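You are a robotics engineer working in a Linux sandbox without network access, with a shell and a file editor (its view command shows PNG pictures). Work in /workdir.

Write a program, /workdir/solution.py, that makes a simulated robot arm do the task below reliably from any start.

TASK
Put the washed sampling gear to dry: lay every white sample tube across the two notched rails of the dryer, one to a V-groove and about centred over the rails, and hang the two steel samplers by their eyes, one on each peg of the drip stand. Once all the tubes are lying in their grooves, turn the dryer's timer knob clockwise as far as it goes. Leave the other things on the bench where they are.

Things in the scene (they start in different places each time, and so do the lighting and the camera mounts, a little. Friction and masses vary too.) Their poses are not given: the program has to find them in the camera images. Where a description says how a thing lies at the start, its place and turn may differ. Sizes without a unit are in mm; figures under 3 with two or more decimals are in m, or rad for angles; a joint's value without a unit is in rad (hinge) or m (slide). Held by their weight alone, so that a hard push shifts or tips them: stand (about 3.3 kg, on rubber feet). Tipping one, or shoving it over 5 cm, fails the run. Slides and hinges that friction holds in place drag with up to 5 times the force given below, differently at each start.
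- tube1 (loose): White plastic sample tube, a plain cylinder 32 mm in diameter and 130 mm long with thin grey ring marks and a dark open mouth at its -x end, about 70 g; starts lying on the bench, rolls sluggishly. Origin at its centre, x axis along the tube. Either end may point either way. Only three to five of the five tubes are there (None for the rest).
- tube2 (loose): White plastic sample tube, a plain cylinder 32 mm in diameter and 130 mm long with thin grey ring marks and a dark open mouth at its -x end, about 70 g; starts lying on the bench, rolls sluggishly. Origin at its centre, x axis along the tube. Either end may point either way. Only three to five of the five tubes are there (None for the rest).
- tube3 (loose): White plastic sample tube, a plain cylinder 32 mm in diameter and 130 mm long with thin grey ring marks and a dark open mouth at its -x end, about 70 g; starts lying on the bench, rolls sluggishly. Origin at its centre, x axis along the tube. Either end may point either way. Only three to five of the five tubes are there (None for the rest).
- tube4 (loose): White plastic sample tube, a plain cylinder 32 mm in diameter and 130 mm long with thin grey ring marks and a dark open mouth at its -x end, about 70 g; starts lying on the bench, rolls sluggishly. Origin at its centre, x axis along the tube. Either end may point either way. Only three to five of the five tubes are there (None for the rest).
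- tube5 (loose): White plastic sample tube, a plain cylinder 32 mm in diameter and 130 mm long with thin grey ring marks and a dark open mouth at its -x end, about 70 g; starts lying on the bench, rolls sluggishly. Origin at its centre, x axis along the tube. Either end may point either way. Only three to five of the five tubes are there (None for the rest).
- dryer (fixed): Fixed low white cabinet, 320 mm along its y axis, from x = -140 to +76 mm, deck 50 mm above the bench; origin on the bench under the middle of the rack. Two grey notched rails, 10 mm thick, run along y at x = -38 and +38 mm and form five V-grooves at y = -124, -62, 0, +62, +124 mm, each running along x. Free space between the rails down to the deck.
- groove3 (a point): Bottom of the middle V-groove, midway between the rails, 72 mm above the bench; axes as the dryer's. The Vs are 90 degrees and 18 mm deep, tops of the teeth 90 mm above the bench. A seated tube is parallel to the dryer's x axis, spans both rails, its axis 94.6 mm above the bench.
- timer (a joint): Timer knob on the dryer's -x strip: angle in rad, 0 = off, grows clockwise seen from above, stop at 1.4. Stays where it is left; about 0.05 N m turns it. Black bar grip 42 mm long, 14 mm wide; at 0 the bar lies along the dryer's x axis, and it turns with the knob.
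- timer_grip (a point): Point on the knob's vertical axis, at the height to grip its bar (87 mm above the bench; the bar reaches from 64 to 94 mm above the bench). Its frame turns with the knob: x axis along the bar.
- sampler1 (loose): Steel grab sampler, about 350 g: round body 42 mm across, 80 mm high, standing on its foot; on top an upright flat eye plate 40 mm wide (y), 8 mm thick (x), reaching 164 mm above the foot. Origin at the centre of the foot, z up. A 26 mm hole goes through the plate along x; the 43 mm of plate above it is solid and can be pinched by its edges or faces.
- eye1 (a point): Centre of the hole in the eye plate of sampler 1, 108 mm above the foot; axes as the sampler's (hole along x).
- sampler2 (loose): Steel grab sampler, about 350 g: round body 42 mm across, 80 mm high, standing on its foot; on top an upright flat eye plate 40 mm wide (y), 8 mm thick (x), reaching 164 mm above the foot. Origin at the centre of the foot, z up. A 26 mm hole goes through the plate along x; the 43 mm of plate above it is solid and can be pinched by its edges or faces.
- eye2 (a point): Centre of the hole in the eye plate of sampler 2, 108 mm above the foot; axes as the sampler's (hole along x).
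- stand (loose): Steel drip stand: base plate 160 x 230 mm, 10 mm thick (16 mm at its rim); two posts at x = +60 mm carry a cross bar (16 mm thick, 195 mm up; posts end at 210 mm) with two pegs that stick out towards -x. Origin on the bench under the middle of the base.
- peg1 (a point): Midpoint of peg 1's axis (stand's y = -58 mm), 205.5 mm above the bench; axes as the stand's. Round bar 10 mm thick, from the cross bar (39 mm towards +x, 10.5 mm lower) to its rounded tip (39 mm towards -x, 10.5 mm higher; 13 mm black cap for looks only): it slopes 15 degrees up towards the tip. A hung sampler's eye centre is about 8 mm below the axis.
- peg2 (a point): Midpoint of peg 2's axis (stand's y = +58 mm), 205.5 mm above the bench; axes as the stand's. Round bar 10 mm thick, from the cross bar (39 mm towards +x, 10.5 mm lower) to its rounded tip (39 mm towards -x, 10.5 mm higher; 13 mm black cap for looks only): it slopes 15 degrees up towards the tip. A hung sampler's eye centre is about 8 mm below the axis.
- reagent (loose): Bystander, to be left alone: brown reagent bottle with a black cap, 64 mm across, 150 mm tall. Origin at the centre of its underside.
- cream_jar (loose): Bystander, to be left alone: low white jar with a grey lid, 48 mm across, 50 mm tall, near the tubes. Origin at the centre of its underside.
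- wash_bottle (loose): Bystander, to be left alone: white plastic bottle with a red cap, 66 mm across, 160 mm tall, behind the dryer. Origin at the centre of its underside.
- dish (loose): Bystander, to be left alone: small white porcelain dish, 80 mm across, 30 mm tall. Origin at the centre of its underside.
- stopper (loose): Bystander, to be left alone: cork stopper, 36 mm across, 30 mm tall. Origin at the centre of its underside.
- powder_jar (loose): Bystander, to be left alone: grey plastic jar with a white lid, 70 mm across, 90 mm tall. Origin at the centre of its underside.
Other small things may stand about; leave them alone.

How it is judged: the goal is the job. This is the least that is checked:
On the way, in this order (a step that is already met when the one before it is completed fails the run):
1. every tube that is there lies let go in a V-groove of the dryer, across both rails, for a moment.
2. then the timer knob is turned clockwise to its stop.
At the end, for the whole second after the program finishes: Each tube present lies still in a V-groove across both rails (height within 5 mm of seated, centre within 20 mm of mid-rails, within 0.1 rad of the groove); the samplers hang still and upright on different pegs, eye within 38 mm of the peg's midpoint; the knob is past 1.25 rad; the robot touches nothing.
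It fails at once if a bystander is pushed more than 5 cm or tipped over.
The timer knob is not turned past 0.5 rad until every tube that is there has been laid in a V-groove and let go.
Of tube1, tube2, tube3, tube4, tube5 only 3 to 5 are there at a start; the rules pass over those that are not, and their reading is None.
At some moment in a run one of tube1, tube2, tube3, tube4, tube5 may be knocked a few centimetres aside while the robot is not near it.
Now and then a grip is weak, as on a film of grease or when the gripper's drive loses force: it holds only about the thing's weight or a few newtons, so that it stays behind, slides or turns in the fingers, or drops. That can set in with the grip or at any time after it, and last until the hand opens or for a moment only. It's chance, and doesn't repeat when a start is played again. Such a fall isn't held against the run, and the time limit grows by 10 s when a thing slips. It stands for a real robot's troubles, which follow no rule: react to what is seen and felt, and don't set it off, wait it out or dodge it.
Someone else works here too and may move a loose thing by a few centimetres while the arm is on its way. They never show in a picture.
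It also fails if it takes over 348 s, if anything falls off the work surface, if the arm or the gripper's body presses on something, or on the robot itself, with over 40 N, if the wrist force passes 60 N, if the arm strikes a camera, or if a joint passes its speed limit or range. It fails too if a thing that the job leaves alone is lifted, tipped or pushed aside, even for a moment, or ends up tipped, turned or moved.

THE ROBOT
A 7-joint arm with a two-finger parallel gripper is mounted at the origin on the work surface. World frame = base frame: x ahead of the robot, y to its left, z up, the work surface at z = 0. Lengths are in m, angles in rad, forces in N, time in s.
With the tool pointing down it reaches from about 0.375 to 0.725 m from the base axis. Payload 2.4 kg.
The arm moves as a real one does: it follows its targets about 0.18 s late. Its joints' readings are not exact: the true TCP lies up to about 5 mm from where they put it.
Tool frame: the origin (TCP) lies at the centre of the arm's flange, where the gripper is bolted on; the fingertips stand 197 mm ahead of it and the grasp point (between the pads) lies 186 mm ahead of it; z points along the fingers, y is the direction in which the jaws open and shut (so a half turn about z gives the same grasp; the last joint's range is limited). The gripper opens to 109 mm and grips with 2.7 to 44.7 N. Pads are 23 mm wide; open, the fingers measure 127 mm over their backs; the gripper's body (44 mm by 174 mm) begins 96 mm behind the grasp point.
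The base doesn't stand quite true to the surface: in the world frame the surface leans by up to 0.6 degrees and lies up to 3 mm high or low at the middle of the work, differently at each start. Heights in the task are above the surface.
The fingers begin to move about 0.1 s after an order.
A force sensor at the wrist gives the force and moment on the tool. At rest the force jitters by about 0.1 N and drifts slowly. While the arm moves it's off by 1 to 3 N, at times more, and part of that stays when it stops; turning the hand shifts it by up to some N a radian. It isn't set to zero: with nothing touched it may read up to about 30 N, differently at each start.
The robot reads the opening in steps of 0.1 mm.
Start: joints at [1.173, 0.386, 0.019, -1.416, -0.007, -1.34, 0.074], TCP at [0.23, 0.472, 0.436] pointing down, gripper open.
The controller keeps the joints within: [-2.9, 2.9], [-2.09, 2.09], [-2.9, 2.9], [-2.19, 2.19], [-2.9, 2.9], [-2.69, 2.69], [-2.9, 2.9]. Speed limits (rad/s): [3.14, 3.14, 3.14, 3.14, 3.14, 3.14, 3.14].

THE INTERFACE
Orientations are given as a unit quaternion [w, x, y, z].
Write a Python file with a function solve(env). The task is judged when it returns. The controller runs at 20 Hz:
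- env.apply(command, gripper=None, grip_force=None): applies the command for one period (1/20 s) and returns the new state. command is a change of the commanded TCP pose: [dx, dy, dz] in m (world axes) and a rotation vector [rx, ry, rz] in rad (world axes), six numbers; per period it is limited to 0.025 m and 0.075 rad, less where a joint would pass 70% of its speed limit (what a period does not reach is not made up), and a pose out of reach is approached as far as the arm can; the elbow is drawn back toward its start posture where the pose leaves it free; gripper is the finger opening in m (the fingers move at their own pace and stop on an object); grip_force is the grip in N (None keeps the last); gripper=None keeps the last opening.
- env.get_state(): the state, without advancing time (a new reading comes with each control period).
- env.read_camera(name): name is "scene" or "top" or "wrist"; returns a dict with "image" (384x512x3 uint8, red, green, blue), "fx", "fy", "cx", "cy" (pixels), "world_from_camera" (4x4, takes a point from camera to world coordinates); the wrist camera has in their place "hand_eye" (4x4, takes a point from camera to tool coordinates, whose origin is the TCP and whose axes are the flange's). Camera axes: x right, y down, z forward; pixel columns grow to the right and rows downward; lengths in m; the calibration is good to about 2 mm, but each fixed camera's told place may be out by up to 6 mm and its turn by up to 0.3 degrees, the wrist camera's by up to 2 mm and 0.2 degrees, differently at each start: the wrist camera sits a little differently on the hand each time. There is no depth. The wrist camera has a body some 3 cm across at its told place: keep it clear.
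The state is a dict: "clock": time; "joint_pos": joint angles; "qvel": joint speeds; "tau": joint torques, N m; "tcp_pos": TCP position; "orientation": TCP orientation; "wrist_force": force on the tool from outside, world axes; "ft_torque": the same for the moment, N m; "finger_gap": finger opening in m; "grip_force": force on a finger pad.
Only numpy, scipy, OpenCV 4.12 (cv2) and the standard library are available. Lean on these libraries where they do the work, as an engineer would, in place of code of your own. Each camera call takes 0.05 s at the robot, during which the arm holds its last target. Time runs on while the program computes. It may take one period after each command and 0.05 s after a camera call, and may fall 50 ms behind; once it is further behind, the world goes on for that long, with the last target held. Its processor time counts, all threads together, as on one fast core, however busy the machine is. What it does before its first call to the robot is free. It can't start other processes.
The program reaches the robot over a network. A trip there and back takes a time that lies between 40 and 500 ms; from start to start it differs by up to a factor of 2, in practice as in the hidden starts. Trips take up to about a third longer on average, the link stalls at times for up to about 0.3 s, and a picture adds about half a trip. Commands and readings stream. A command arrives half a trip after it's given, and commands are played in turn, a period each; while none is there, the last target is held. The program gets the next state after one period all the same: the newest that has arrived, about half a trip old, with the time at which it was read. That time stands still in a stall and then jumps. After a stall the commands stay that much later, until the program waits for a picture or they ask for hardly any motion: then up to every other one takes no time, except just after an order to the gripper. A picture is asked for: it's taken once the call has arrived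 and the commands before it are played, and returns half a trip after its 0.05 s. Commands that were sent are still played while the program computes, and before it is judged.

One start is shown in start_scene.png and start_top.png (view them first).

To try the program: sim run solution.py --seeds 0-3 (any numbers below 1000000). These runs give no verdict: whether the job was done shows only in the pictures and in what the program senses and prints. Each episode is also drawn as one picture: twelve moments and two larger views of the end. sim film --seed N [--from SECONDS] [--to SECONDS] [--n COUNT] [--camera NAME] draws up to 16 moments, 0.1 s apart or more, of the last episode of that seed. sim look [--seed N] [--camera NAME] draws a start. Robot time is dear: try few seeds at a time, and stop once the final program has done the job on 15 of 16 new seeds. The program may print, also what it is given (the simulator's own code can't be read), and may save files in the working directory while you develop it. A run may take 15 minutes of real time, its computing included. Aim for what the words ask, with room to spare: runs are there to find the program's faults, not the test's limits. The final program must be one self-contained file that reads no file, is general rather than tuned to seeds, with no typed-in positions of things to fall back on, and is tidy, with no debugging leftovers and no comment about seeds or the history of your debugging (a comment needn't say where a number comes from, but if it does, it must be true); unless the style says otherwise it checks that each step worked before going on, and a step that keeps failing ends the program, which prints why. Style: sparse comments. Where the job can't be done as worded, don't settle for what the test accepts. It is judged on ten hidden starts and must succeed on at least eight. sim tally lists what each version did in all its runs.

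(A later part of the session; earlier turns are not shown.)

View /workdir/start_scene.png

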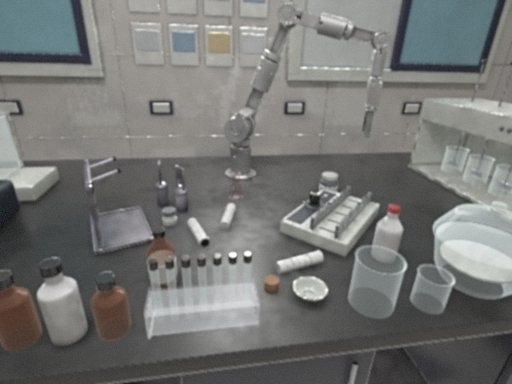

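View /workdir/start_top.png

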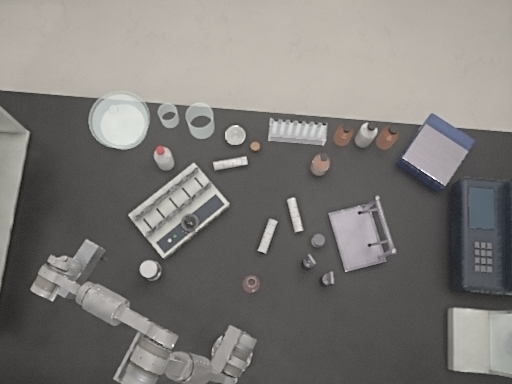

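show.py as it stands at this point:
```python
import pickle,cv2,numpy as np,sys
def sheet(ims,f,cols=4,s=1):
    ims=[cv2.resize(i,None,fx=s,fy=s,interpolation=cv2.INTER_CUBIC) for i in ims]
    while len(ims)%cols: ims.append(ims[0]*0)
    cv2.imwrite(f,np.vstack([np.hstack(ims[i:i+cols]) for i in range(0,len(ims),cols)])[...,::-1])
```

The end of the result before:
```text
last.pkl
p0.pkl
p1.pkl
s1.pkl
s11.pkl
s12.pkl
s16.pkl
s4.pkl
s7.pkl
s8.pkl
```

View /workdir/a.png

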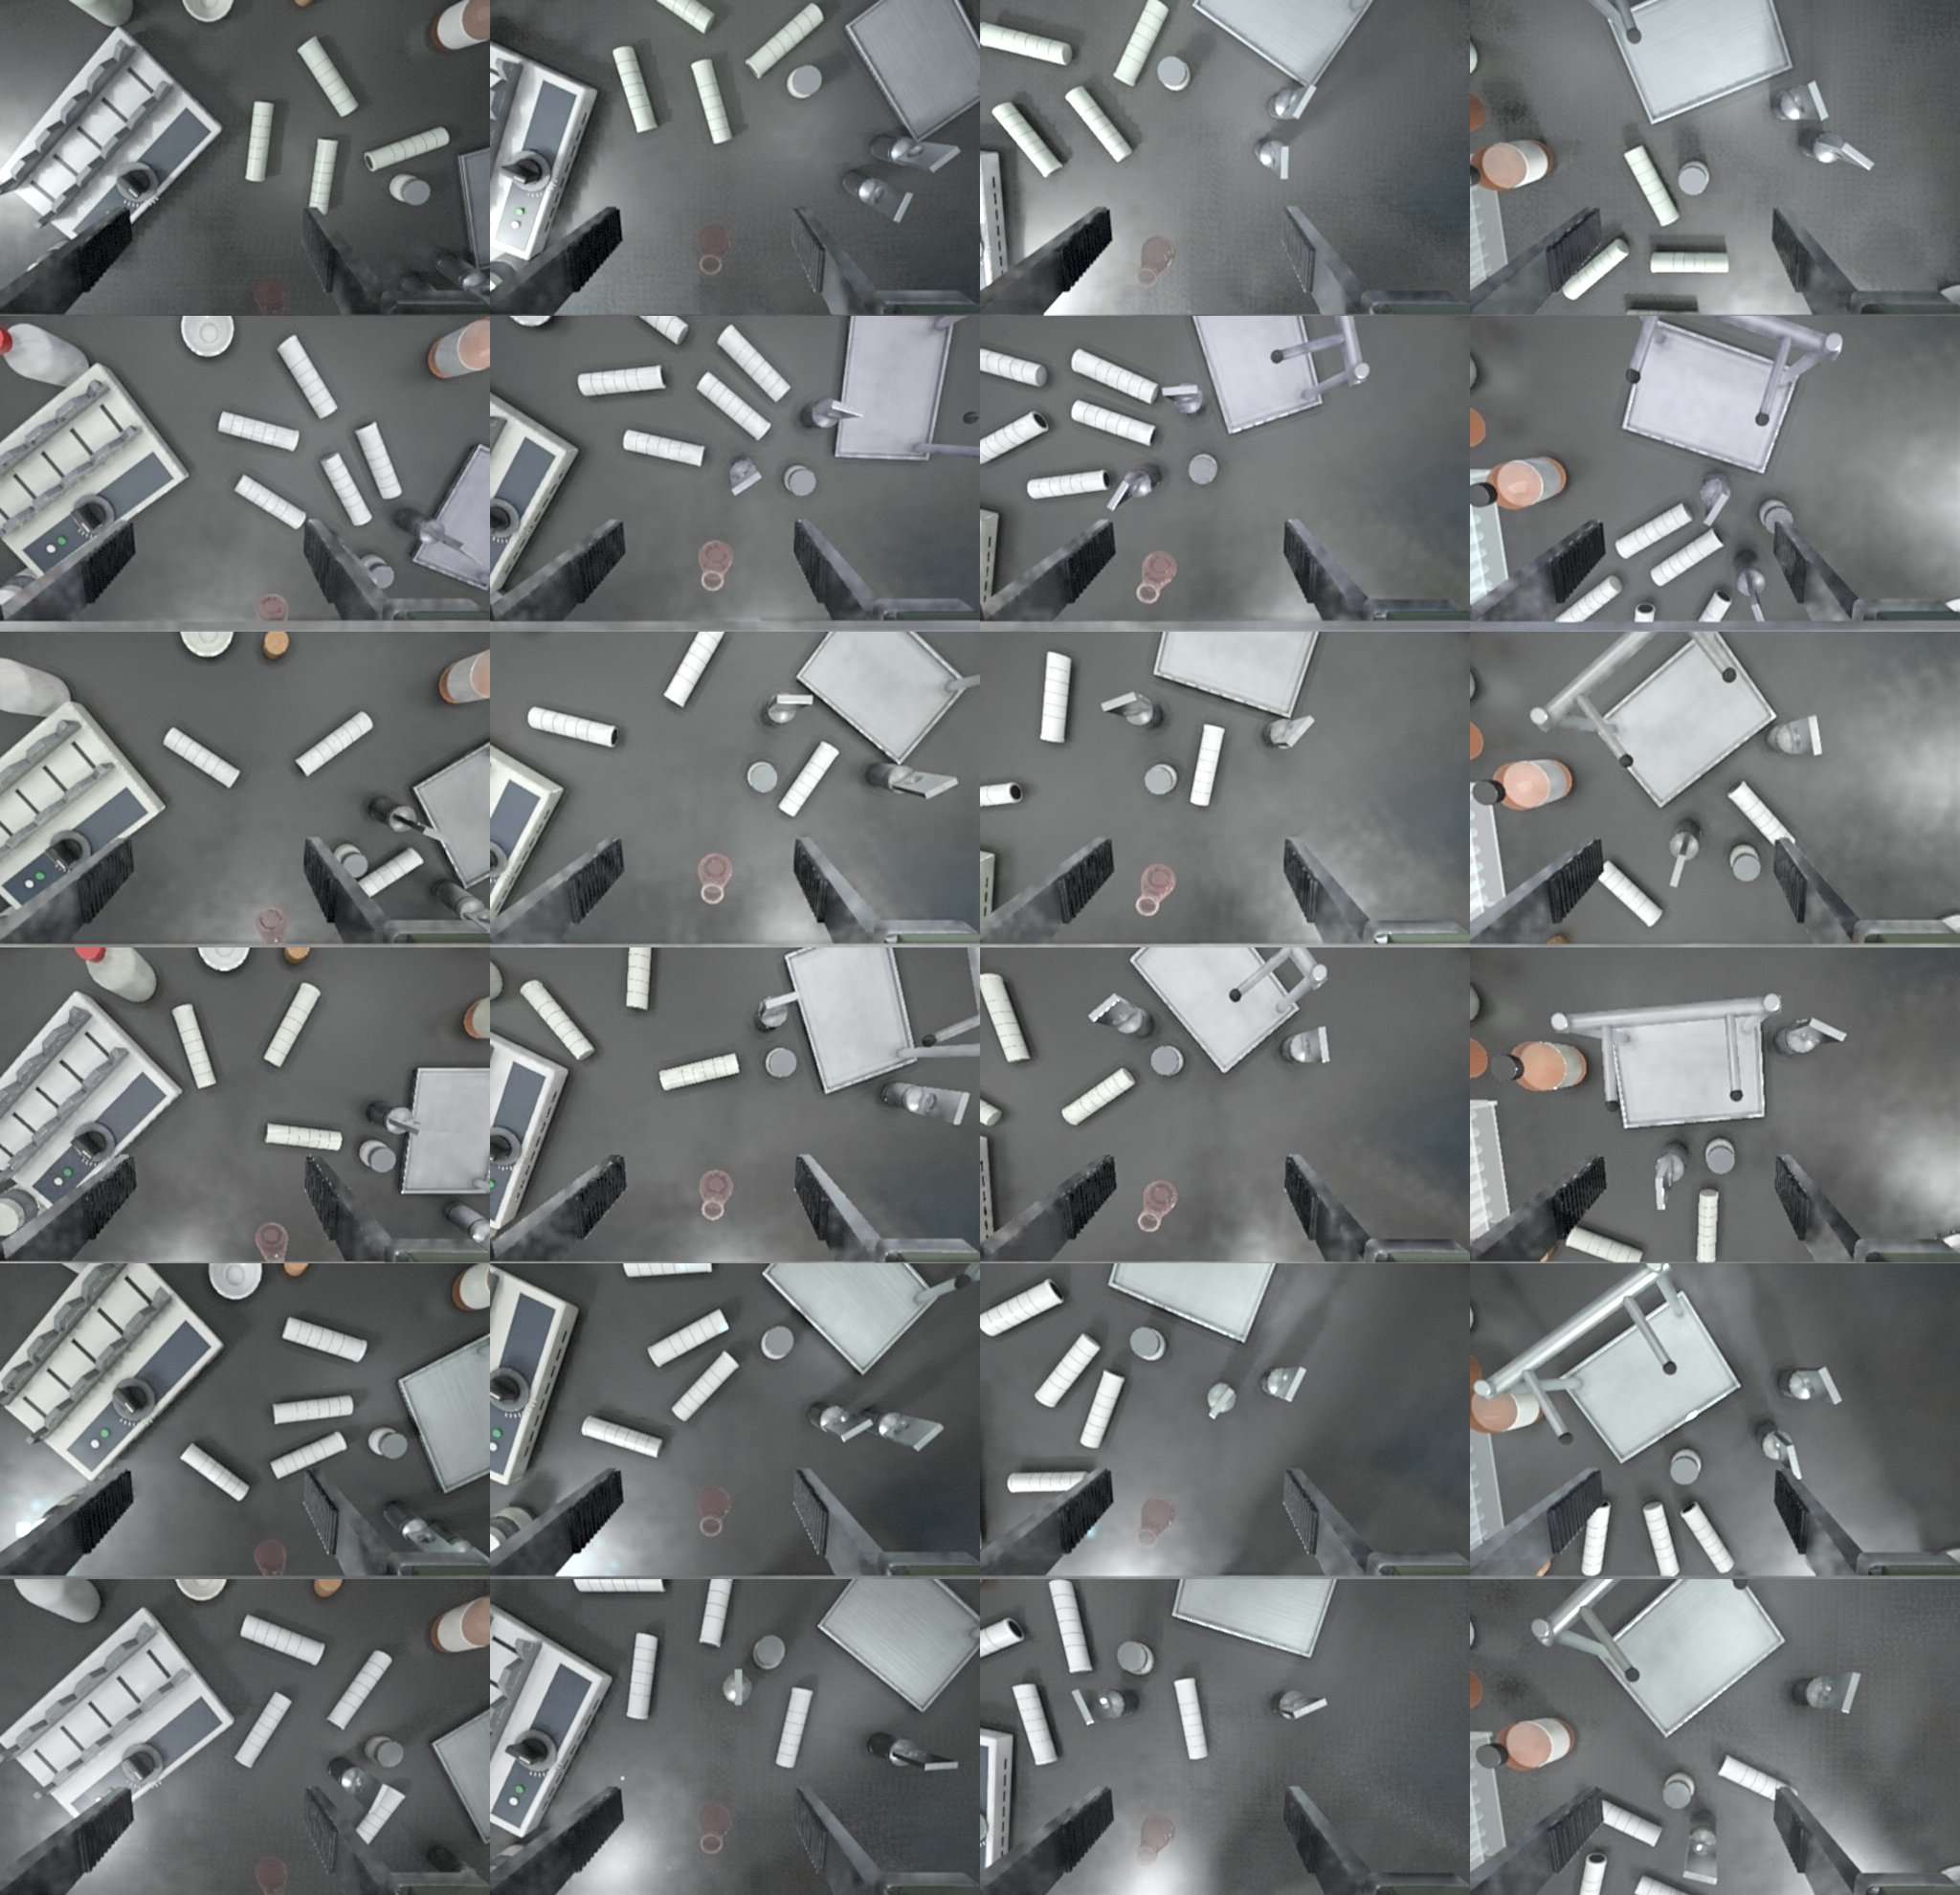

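```bash
cd /workdir; cp d/p1.pkl d/s0.pkl; cat > vision.py <<'E'
"""Lays the sample tubes in the dryer, hangs the samplers on the drip stand and starts the timer."""
from collections import namedtuple

import cv2
import numpy as np
from scipy import fft, ndimage
from scipy.optimize import least_squares
from scipy.spatial.transform import Rotation

cv2.setNumThreads(1)

GRASP, TIP = 0.186, 0.197
UP = np.array([0.0, 0.0, 1.0])


def wrap(angle, period=2 * np.pi):
    return (angle + period / 2) % period - period / 2


def rot_z(angle):
    c, s = np.cos(angle), np.sin(angle)
    return np.array([[c, -s, 0], [s, c, 0], [0, 0, 1]])


def to_world(pose, points):
    """A pose is (x, y, z, yaw)."""
    return np.asarray(points, float) @ rot_z(pose[3]).T + pose[:3]


def to_local(pose, points):
    return (np.asarray(points, float) - pose[:3]) @ rot_z(pose[3])


def tool_rotation(state):
    return Rotation.from_quat(np.roll(state["orientation"], -1))


# ---------------------------------------------------------------- pictures

class View:
    def __init__(self, shot, state):
        self.rgb = shot["image"]
        self.grey = cv2.cvtColor(self.rgb, cv2.COLOR_RGB2GRAY).astype(np.float32)
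        self.K = np.array([[shot["fx"], 0, shot["cx"]], [0, shot["fy"], shot["cy"]], [0, 0, 1]])
        self.clear = np.ones(self.grey.shape, np.uint8)
        if "hand_eye" in shot:
            self.tool = np.eye(4)
            self.tool[:3, :3], self.tool[:3, 3] = tool_rotation(state).as_matrix(), state["tcp_pos"]
            camera = self.tool @ shot["hand_eye"]
        else:
            self.tool, camera = None, shot["world_from_camera"]
        self.eye = camera[:3, 3]
        self.P = self.K @ np.linalg.inv(camera)[:3]
        if self.tool is not None:
            half = state["finger_gap"] / 2
            for side in (-1, 1):
                self.hide([(x * w, side * (half + y), z) for x in (-1, 1) for w, z, back in
                           ((0.014, TIP + 0.003, 0.012), (0.018, 0.10, 0.028)) for y in (-0.003, back)])
                self.hide([(x, side * y, z) for x in (-0.02, 0.028) for y in (half, half + 0.06) for z in (0.09, 0.112)])
            self.hide([(x, y, 0.092) for x in (-0.06, 0.026) for y in (-0.09, 0.09)])

    def hide(self, tool_points):
        pixels = self.project(np.array(tool_points) @ self.tool[:3, :3].T + self.tool[:3, 3])
        cv2.fillConvexPoly(self.clear, cv2.convexHull(np.int32(pixels)), 0)

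    def project(self, points):
        h = np.asarray(points) @ self.P[:, :3].T + self.P[:, 3]
        return h[..., :2] / np.maximum(h[..., 2:], 1e-3)

    def plan(self, z, corner, size, step, image=None):
        """The picture as it falls on the plane at height z (columns along x, rows along y) and where it is valid."""
        H = self.P @ np.array([[step, 0, corner[0]], [0, step, corner[1]], [0, 0, z], [0, 0, 1]])
        image = self.grey if image is None else image
        flat = cv2.warpPerspective(image, H, size, flags=cv2.INTER_LINEAR | cv2.WARP_INVERSE_MAP,
                                   borderMode=cv2.BORDER_REPLICATE)
        return flat, cv2.warpPerspective(self.clear, H, size, flags=cv2.INTER_NEAREST | cv2.WARP_INVERSE_MAP)
E
cat > m.py <<'E'
from show import *
from vision import *
def load(k): return [View(c,s) for n,c,s in pickle.load(open(f'd/s{k}.pkl','rb'))[0]]
if __name__=='__main__':
    V=load(0); ims=[]
    for i,z,c in ((4,.05,(.2,.1)),(12,.016,(.4,-.55))):
        im,ok=V[i].plan(z,c,(1000,1000),.0005,V[i].rgb); im[ok==0]//=2; ims.append(im)
    sheet(ims,'a.png',2)
    ims=[]
    for v in V[2:4]+load(1)[3:5]+load(12)[3:5]:
        im=v.rgb.copy(); im[cv2.morphologyEx(v.clear,cv2.MORPH_GRADIENT,np.ones((2,2)))>0]=(255,0,0); ims.append(im)
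    sheet(ims,'b.png',3)
E
python3 m.py
```

View /workdir/a.png

View /workdir/b.png

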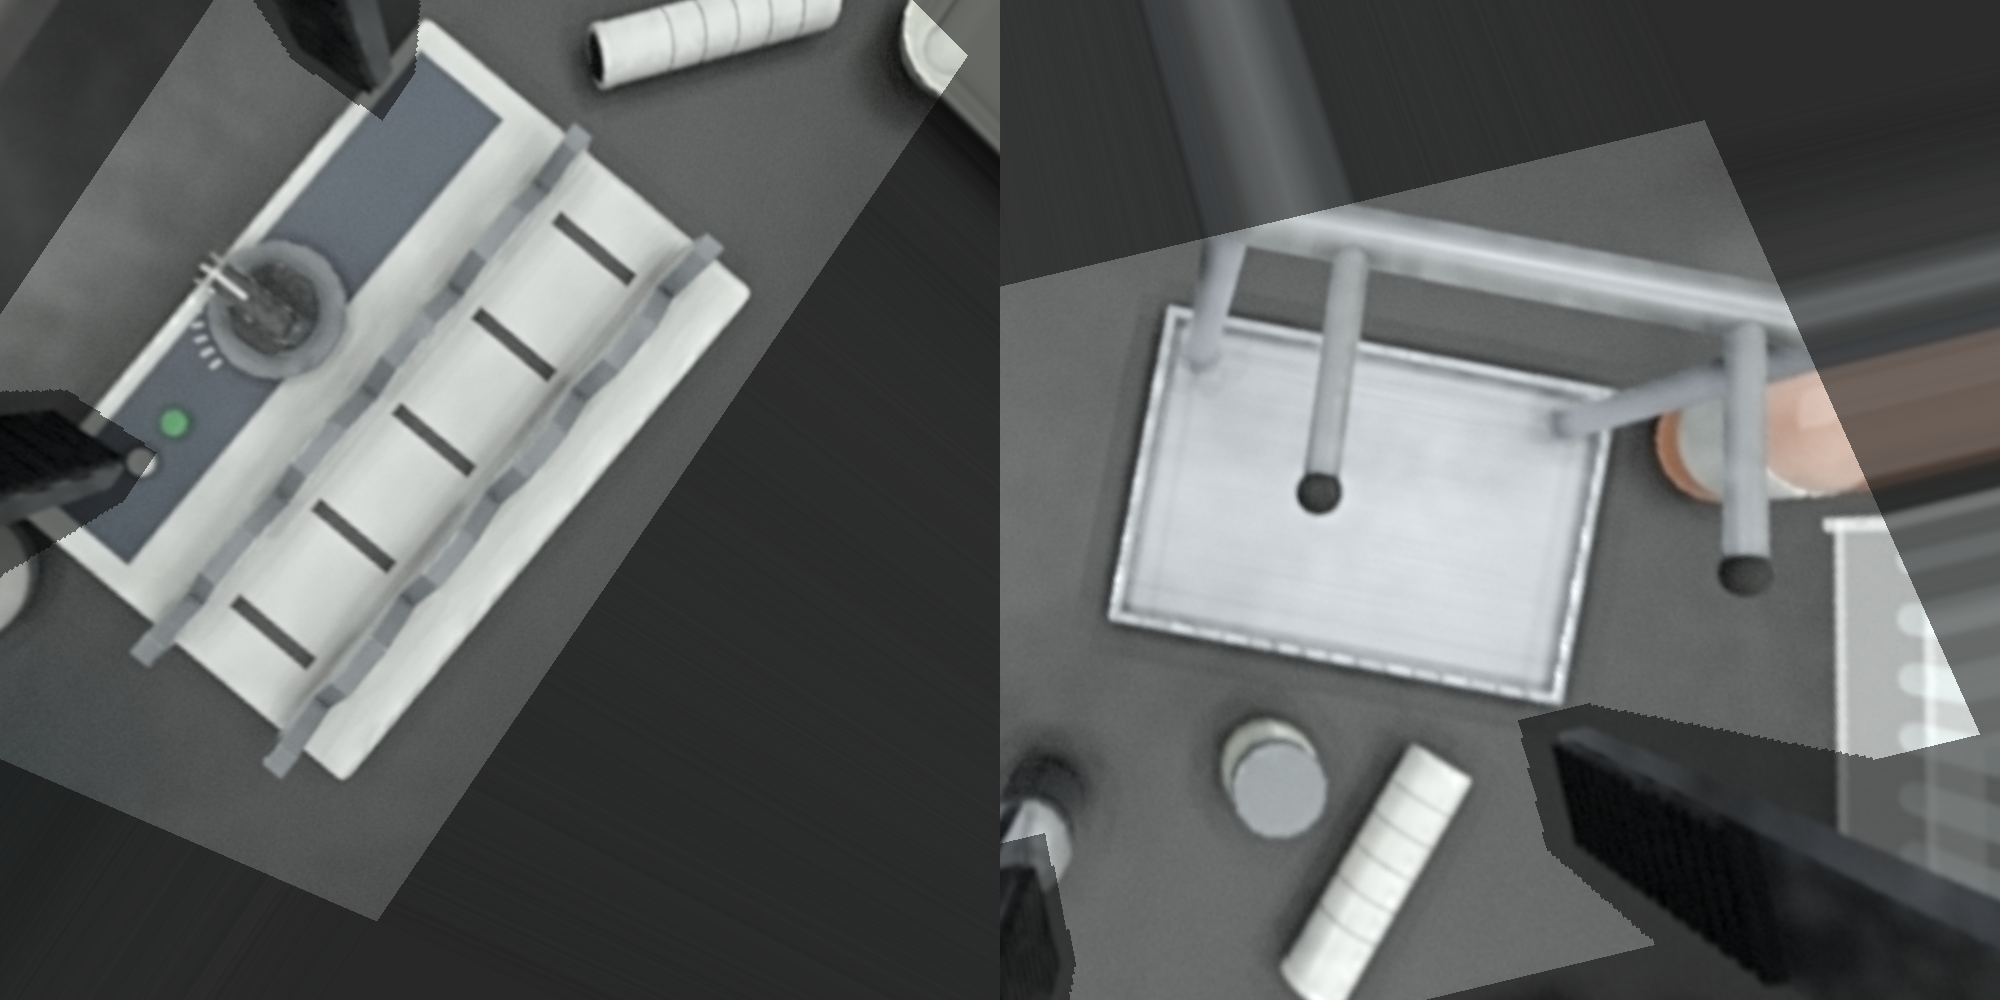

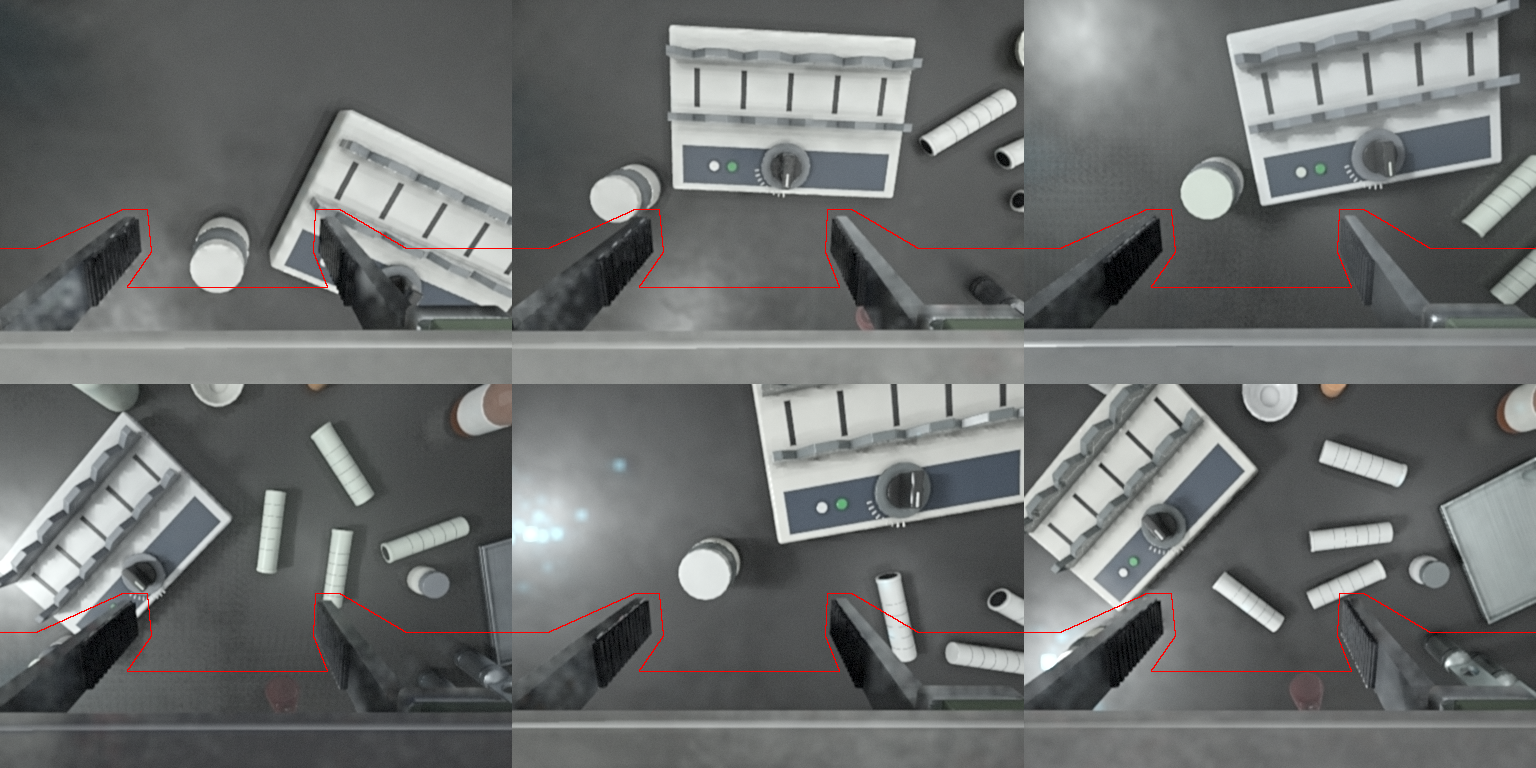

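```bash
cd /workdir; python3 - <<'E'
s=open('vision.py').read()
a=s.index("            for side in (-1, 1):"); b=s.index("    def hide")
s=s[:a]+'''            for side in (-1, 1):
                self.hide([(x * w, side * (half + y), z) for x in (-1, 1) for w, z, back in
                           ((0.013, TIP + 0.002, 0.011), (0.015, 0.10, 0.024)) for y in (-0.002, back)])
                self.hide([(x, side * y, 0.097) for x in (-0.02, 0.020) for y in (half - 0.002, half + 0.06)])
            self.hide([(x, y, 0.081) for x in (-0.02, 0.024) for y in (-0.09, 0.09)])

'''+s[b:]
s+='''
    def sample(self, pixels, image=None):
        image = self.grey if image is None else image
        return ndimage.map_coordinates(image, [pixels[..., 1], pixels[..., 0]], order=1, cval=0, output=np.float32)

    def sees(self, points):
        return self.sample(self.project(points), self.clear) > 0.99


# An edge model has one row per edge point: position, direction, and which side is the brighter (+1 left, 0 either).

def line(a, b, sign=1, spacing=0.006):
    a, b = np.array(a, float), np.array(b, float)
    length = np.linalg.norm(b - a)
    n = max(2, round(length / spacing))
    along = (np.arange(n)[:, None] + 1) / (n + 1)
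    return np.c_[a + along * (b - a), np.tile((b - a) / length, (n, 1)), np.full(n, sign)]


def rectangle(x0, x1, y0, y1, z, sign=1, spacing=0.006):
    c = [(x0, y0, z), (x1, y0, z), (x1, y1, z), (x0, y1, z)]
    return np.vstack([line(c[i - 1], c[i], sign, spacing) for i in range(4)])


def arc(centre, radius, sign=1, n=16, u=(1, 0, 0), v=(0, 1, 0), span=np.pi):
    t = np.linspace(-span, span, 2 * n + 1)[1::2, None]
    u, v = np.array(u, float), np.array(v, float)
    return np.c_[centre + radius * (np.cos(t) * u + np.sin(t) * v), np.cos(t) * v - np.sin(t) * u, np.full(n, sign)]


def unit(v):
    return v / np.linalg.norm(v)


def ball_outline(centre, radius, eye, sign, n=16):
    towards = unit(eye - centre)
    u = unit(np.cross(towards, (1, 0, 0)))
    return arc(centre, radius, sign, n, u, np.cross(towards, u))


def rod_outline(a, b, radius, eye, sign, spacing=0.006):
    a, b = np.array(a, float), np.array(b, float)
    axis = unit(b - a)
    towards = eye - a - (eye - a) @ axis * axis
    rise = radius / np.linalg.norm(towards)
    front, side = radius * rise * unit(towards), radius * np.sqrt(1 - rise ** 2) * np.cross(axis, unit(towards))
    return np.vstack([line(a + front + side, b + front + side, sign, spacing),
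                      line(b + front - side, a + front - side, sign, spacing)])


def match(views, template, centre, half_size, step, yaws, count=1, apart=0.04, soft=6.0):
    """Best poses of an edge template made of level layers, as (score, pose), by correlating gradient directions."""
    pad = int(np.abs(np.hypot(template[:, 0], template[:, 1])).max() / step) + 2
    cells = np.int32(np.broadcast_to(half_size, 2) / step)
    corner = centre[:2] - (cells + pad) * step
    size = tuple(int(n) for n in 2 * (cells + pad) + 1)
    levels, layer = np.unique(template[:, 2].round(4), return_inverse=True)
    fields = []
    for z in levels:
        total, weight = 0, 0
        for view in views:
            flat, valid = view.plan(centre[2] + z, corner, size, step)
            flat = cv2.GaussianBlur(flat, (0, 0), 0.8)
            g = np.dstack([cv2.Sobel(flat, -1, 1, 0), cv2.Sobel(flat, -1, 0, 1)]) / 8
            valid = cv2.erode(valid, np.ones((3, 3)))[..., None].astype(np.float32)
            total = total + valid * g / np.sqrt((g * g).sum(2, keepdims=True) + soft ** 2)
            weight = weight + valid
        fields.append(total / np.maximum(weight, min(len(views), 2)))
    field = np.dstack(fields).astype(np.float32)
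    best, best_yaw = np.full(2 * cells[::-1] + 1, -1, np.float32), np.zeros(2 * cells[::-1] + 1)
    for yaw in yaws:
        R = rot_z(yaw)[:2, :2]
        at = np.int32(np.round(template[:, :2] @ R.T / step)) + pad
        normal = np.c_[-template[:, 4], template[:, 3]] @ R.T * template[:, 6:] / np.abs(template[:, 6]).sum()
        kernel = np.zeros((2 * pad + 1, 2 * pad + 1, field.shape[2]), np.float32)
        for axis in (0, 1):
            np.add.at(kernel, (at[:, 1], at[:, 0], 2 * layer + axis), normal[:, axis])
        score = cv2.matchTemplate(field, kernel, cv2.TM_CCORR)
        best_yaw[score > best] = yaw
        best = np.maximum(best, score)
    found = []
    for _ in range(count):
        _, score, _, (i, j) = cv2.minMaxLoc(best)
        found.append((score, np.r_[corner + (np.array([i, j]) + pad) * step, centre[2], best_yaw[j, i]]))
        cv2.circle(best, (i, j), int(apart / step), -1, -1)
    return found


def find_edges(view, model, pose, reach, contrast):
    """Looks across each visible model edge, up to reach metres, for the step in brightness that goes with it."""
    edges = model(to_local(pose, view.eye))
    edges = edges[view.sees(to_world(pose, edges[:, :3]))]
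    points = to_world(pose, edges[:, :3])
    pixels = view.project(points)
    along = view.project(to_world(pose, edges[:, :3] + 1e-4 * edges[:, 3:6])) - pixels
    along /= np.linalg.norm(along, axis=1, keepdims=True)
    left = np.c_[along[:, 1], -along[:, 0]]
    span = max(2.0, reach * view.K[0, 0] / np.linalg.norm(to_world(pose, (0, 0, 0.1)) - view.eye))
    offsets = np.arange(-int(2 * span) - 3, int(2 * span) + 4) / 2
    across = pixels[:, None] + offsets[:, None] * left[:, None]
    profile = sum(view.sample(across + k * along[:, None]) for k in (-1, 0, 1)) / 3
    slope = ndimage.gaussian_filter1d(profile, 1.2, axis=1, order=1, mode="nearest") * 2
    slope = np.where(edges[:, 6:] == 0, np.abs(slope), slope * np.sign(edges[:, 6:]))
    peak = (slope >= np.roll(slope, 1, 1)) & (slope > np.roll(slope, -1, 1)) & (slope > contrast)
    peak &= (np.abs(offsets) <= span) & (view.sample(across, view.clear) > 0.99)
    merit = peak * np.sqrt(np.abs(slope)) * np.exp(-0.5 * (offsets / span) ** 2)
    rows = np.flatnonzero(peak.any(1))
    k = merit.argmax(1)[rows]
    a, b, c = (slope[rows, k + i] for i in (-1, 0, 1))
    shift = offsets[k] + 0.25 * (a - c) / (a - 2 * b + c)
    return edges[rows, :3], pixels[rows] + shift[:, None] * left[rows], left[rows], len(edges)


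def fit(views, model, pose, reaches=(0.008, 0.004, 0.002, 0.002), z_sigma=0.003, contrast=3.0):
    """Refines a pose on the edges seen. Returns it with the share of the visible edge points that agree."""
    pose, z_prior = np.array(pose, float), pose[2]
    for reach in reaches:
        seen = [find_edges(view, model, pose, reach, contrast) for view in views]

        def misses(p):
            return np.concatenate([((view.project(to_world(p, points)) - pixels) * left).sum(1)
                                   for view, (points, pixels, left, _) in zip(views, seen)])

        if len(misses(pose)) < 12:
            return pose, 0.0
        scale = max(0.6, reach * 250)
        for _ in range(3):
            weights = 1 / np.sqrt(1 + (misses(pose) / scale) ** 2)
            pose = least_squares(lambda p: np.r_[misses(p) * weights, 2 * (p[2] - z_prior) / z_sigma], pose,
                                 method="lm", x_scale=(1, 1, 1, 20)).x
    return pose, (np.abs(misses(pose)) < 1.3).sum() / sum(s[3] for s in seen)


# ---------------------------------------------------------------- the things

TUBE_RADIUS, TUBE_HALF, SEAT = 0.016, 0.065, 0.0946
GROOVES = np.arange(-2, 3) * 0.062
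PLATE_TOP, EYE = 0.164, 0.108
PEG_SLOPE = np.array([np.cos(np.radians(15)), 0, -np.sin(np.radians(15))])
PEGS = [np.array([0.021, y, 0.2055]) for y in (-0.058, 0.058)]
PEG_HALF = 0.0404

TUBE_PLAN = rectangle(-TUBE_HALF, TUBE_HALF, -TUBE_RADIUS, TUBE_RADIUS, 0, spacing=0.004)
DRYER_PLAN = np.vstack([rectangle(-0.140, 0.076, -0.160, 0.160, 0.050, spacing=0.01),
                        rectangle(-0.132, -0.078, -0.146, 0.146, 0.050, -1, spacing=0.01)]
                       + [rectangle(-0.024, 0.024, y - 0.0035, y + 0.0035, 0.050, -1) for y in GROOVES])
STAND_PLAN = rectangle(-0.080, 0.080, -0.115, 0.115, 0.016)
PLATE_PLAN = rectangle(-0.004, 0.004, -0.020, 0.020, PLATE_TOP, spacing=0.002)
SAMPLER_PLAN = np.vstack([PLATE_PLAN, arc((0, 0, 0.080), 0.021, n=32)])


def tube_model(eye):
    """Origin at the tube's centre."""
    parts = [rod_outline((-0.060, 0, 0), (0.060, 0, 0), TUBE_RADIUS, eye, 1, 0.004)]
    towards = unit(eye * (0, 1, 1))
    for end in (-1, 1):
        if end * eye[0] < TUBE_HALF + 0.08 * eye[2]:
            parts.append(arc((end * TUBE_HALF, 0, 0), TUBE_RADIUS, 1, 9, towards,
                             np.cross(towards, (end, 0, 0)), span=0.9))
    return np.vstack(parts)


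def dryer_model(eye):
    return DRYER_PLAN


def stand_model(eye):
    parts = [STAND_PLAN, rod_outline((0.060, -0.088, 0.195), (0.060, 0.088, 0.195), 0.008, eye, 0)]
    for peg in PEGS:
        parts += [ball_outline(peg - PEG_HALF * PEG_SLOPE, 0.0065, eye, -1, 24),
                  rod_outline(peg - 0.03 * PEG_SLOPE, peg + 0.03 * PEG_SLOPE, 0.005, eye, 0, 0.004)]
    return np.vstack(parts)


def sampler_model(eye):
    return SAMPLER_PLAN
'''
open('vision.py','w').write(s)
E
cat >> m.py <<'E'
def draw(v,items,s=2):
    im=cv2.resize(v.rgb,None,fx=s,fy=s,interpolation=cv2.INTER_CUBIC)
    for model,pose in items:
        e=model(to_local(pose,v.eye))
        for p in v.project(to_world(pose,e[:,:3])):
            if abs(p).max()<2000: cv2.circle(im,tuple(np.int32(((p+.5)*s-.5)*16)),12,(255,0,0),-1,cv2.LINE_AA,4)
    return im
np.set_printoptions(suppress=True,precision=4,linewidth=200)
E
cat > t1.py <<'E'
from m import *
import time
ims=[]
for k in (0,1,4,7,8,11,12,16):
    V=load(k); t=time.time(); C=np.array([.48,0,0])
    d=match(V[:1],DRYER_PLAN,C,(.3,.6),.005,np.arange(0,6.28,.04),2)
    s=match(V[:1],STAND_PLAN,C,(.3,.6),.005,np.arange(0,3.14,.05),3,.1)
    tb=match(V[:1],TUBE_PLAN,C+(0,0,.016),(.35,.5),.004,np.arange(0,3.14,.087),8,.035)
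    print(k,time.time()-t,d,s,sep='\n  '); print('  ',[round(x[0],2) for x in tb])
    items=[(dryer_model,d[0][1]),(stand_model,s[0][1])]+[(tube_model,x[1]) for x in tb if x[0]>.6]
    ims.append(draw(V[0],items)[150:650,200:900])
sheet(ims,'a.png',3)
E
python3 t1.py
```

View /workdir/a.png

```text
0
  6.8483312129974365
  [(0.8554014563560486, array([0.42, 0.32, 0.  , 0.68])), (0.5059369802474976, array([0.365, 0.275, 0.   , 3.84 ]))]
  [(0.941818356513977, array([ 0.58, -0.3 ,  0.  ,  1.75])), (0.8177972435951233, array([0.46 , 0.285, 0.   , 0.7  ])), (0.8108298182487488, array([0.39, 0.37, 0.  , 0.7 ]))]
   [0.97, 0.97, 0.97, 0.83, 0.83, 0.81, 0.79, 0.78]
1
  6.528654098510742
  [(0.8302403688430786, array([0.525, 0.29 , 0.   , 0.88 ])), (0.49741941690444946, array([0.575, 0.25 , 0.   , 0.88 ]))]
  [(0.9231036901473999, array([ 0.475, -0.455,  0.   ,  1.95 ])), (0.78144371509552, array([0.49, 0.33, 0.  , 0.9 ])), (0.7751375436782837, array([0.575, 0.26 , 0.   , 0.9  ]))]
   [0.97, 0.97, 0.97, 0.97, 0.88, 0.87, 0.85, 0.84]
4
  6.123438119888306
  [(0.8464660048484802, array([0.5 , 0.34, 0.  , 0.72])), (0.4923078417778015, array([0.46 , 0.385, 0.   , 0.72 ]))]
  [(0.8524509072303772, array([ 0.465, -0.4  ,  0.   ,  1.3  ])), (0.7532625198364258, array([0.47 , 0.385, 0.   , 0.7  ])), (0.7507341504096985, array([0.535, 0.255, 0.   , 2.3  ]))]
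   [0.98, 0.97, 0.97, 0.97, 0.97, 0.85, 0.84, 0.79]
7
  6.370940685272217
  [(0.8654042482376099, array([0.465, 0.38 , 0.   , 0.76 ])), (0.4946584701538086, array([0.42 , 0.425, 0.   , 0.76 ]))]
  [(0.9276330471038818, array([ 0.515, -0.395,  0.   ,  2.25 ])), (0.7812350988388062, array([0.51 , 0.345, 0.   , 0.7  ])), (0.7790547013282776, array([0.39 , 0.425, 0.   , 2.35 ]))]
   [0.97, 0.97, 0.97, 0.84, 0.83, 0.77, 0.74, 0.74]
8
  6.254815578460693
  [(0.867772102355957, array([0.48, 0.28, 0.  , 0.84])), (0.5636973977088928, array([0.525, 0.24 , 0.   , 0.84 ]))]
  [(0.9587002992630005, array([ 0.6 , -0.31,  0.  ,  2.05])), (0.7771748900413513, array([0.445, 0.32 , 0.   , 0.9  ])), (0.7505183815956116, array([0.525, 0.25 , 0.   , 0.8  ]))]
   [0.97, 0.97, 0.97, 0.96, 0.85, 0.81, 0.8, 0.78]
11
  6.304083585739136
  [(0.8009002804756165, array([0.49, 0.35, 0.  , 0.88])), (0.5396789312362671, array([0.535, 0.31 , 0.   , 0.84 ]))]
  [(0.9321607351303101, array([ 0.495, -0.35 ,  0.   ,  1.7  ])), (0.790380597114563, array([0.535, 0.32 , 0.   , 0.85 ])), (0.7501062154769897, array([0.41 , 0.385, 0.   , 2.45 ]))]
   [0.98, 0.97, 0.97, 0.87, 0.84, 0.83, 0.82, 0.77]
12
  6.600086450576782
  [(0.7842421531677246, array([0.6  , 0.295, 0.   , 0.88 ])), (0.504265546798706, array([0.555, 0.335, 0.   , 0.88 ]))]
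  [(0.9523835182189941, array([ 0.56 , -0.345,  0.   ,  2.15 ])), (0.8073932528495789, array([0.57 , 0.335, 0.   , 0.9  ])), (0.7760991454124451, array([0.65, 0.26, 0.  , 0.9 ]))]
   [0.98, 0.98, 0.97, 0.96, 0.87, 0.85, 0.82, 0.76]
16
  6.531148910522461
  [(0.8759256601333618, array([0.53 , 0.255, 0.   , 0.76 ])), (0.5152581930160522, array([0.485, 0.3  , 0.   , 0.76 ]))]
  [(0.9201208353042603, array([ 0.5 , -0.44,  0.  ,  2.3 ])), (0.8136606216430664, array([0.5 , 0.3 , 0.  , 0.75])), (0.7706654071807861, array([0.575, 0.22 , 0.   , 0.75 ]))]
   [0.98, 0.97, 0.97, 0.97, 0.82, 0.81, 0.8, 0.78]
```

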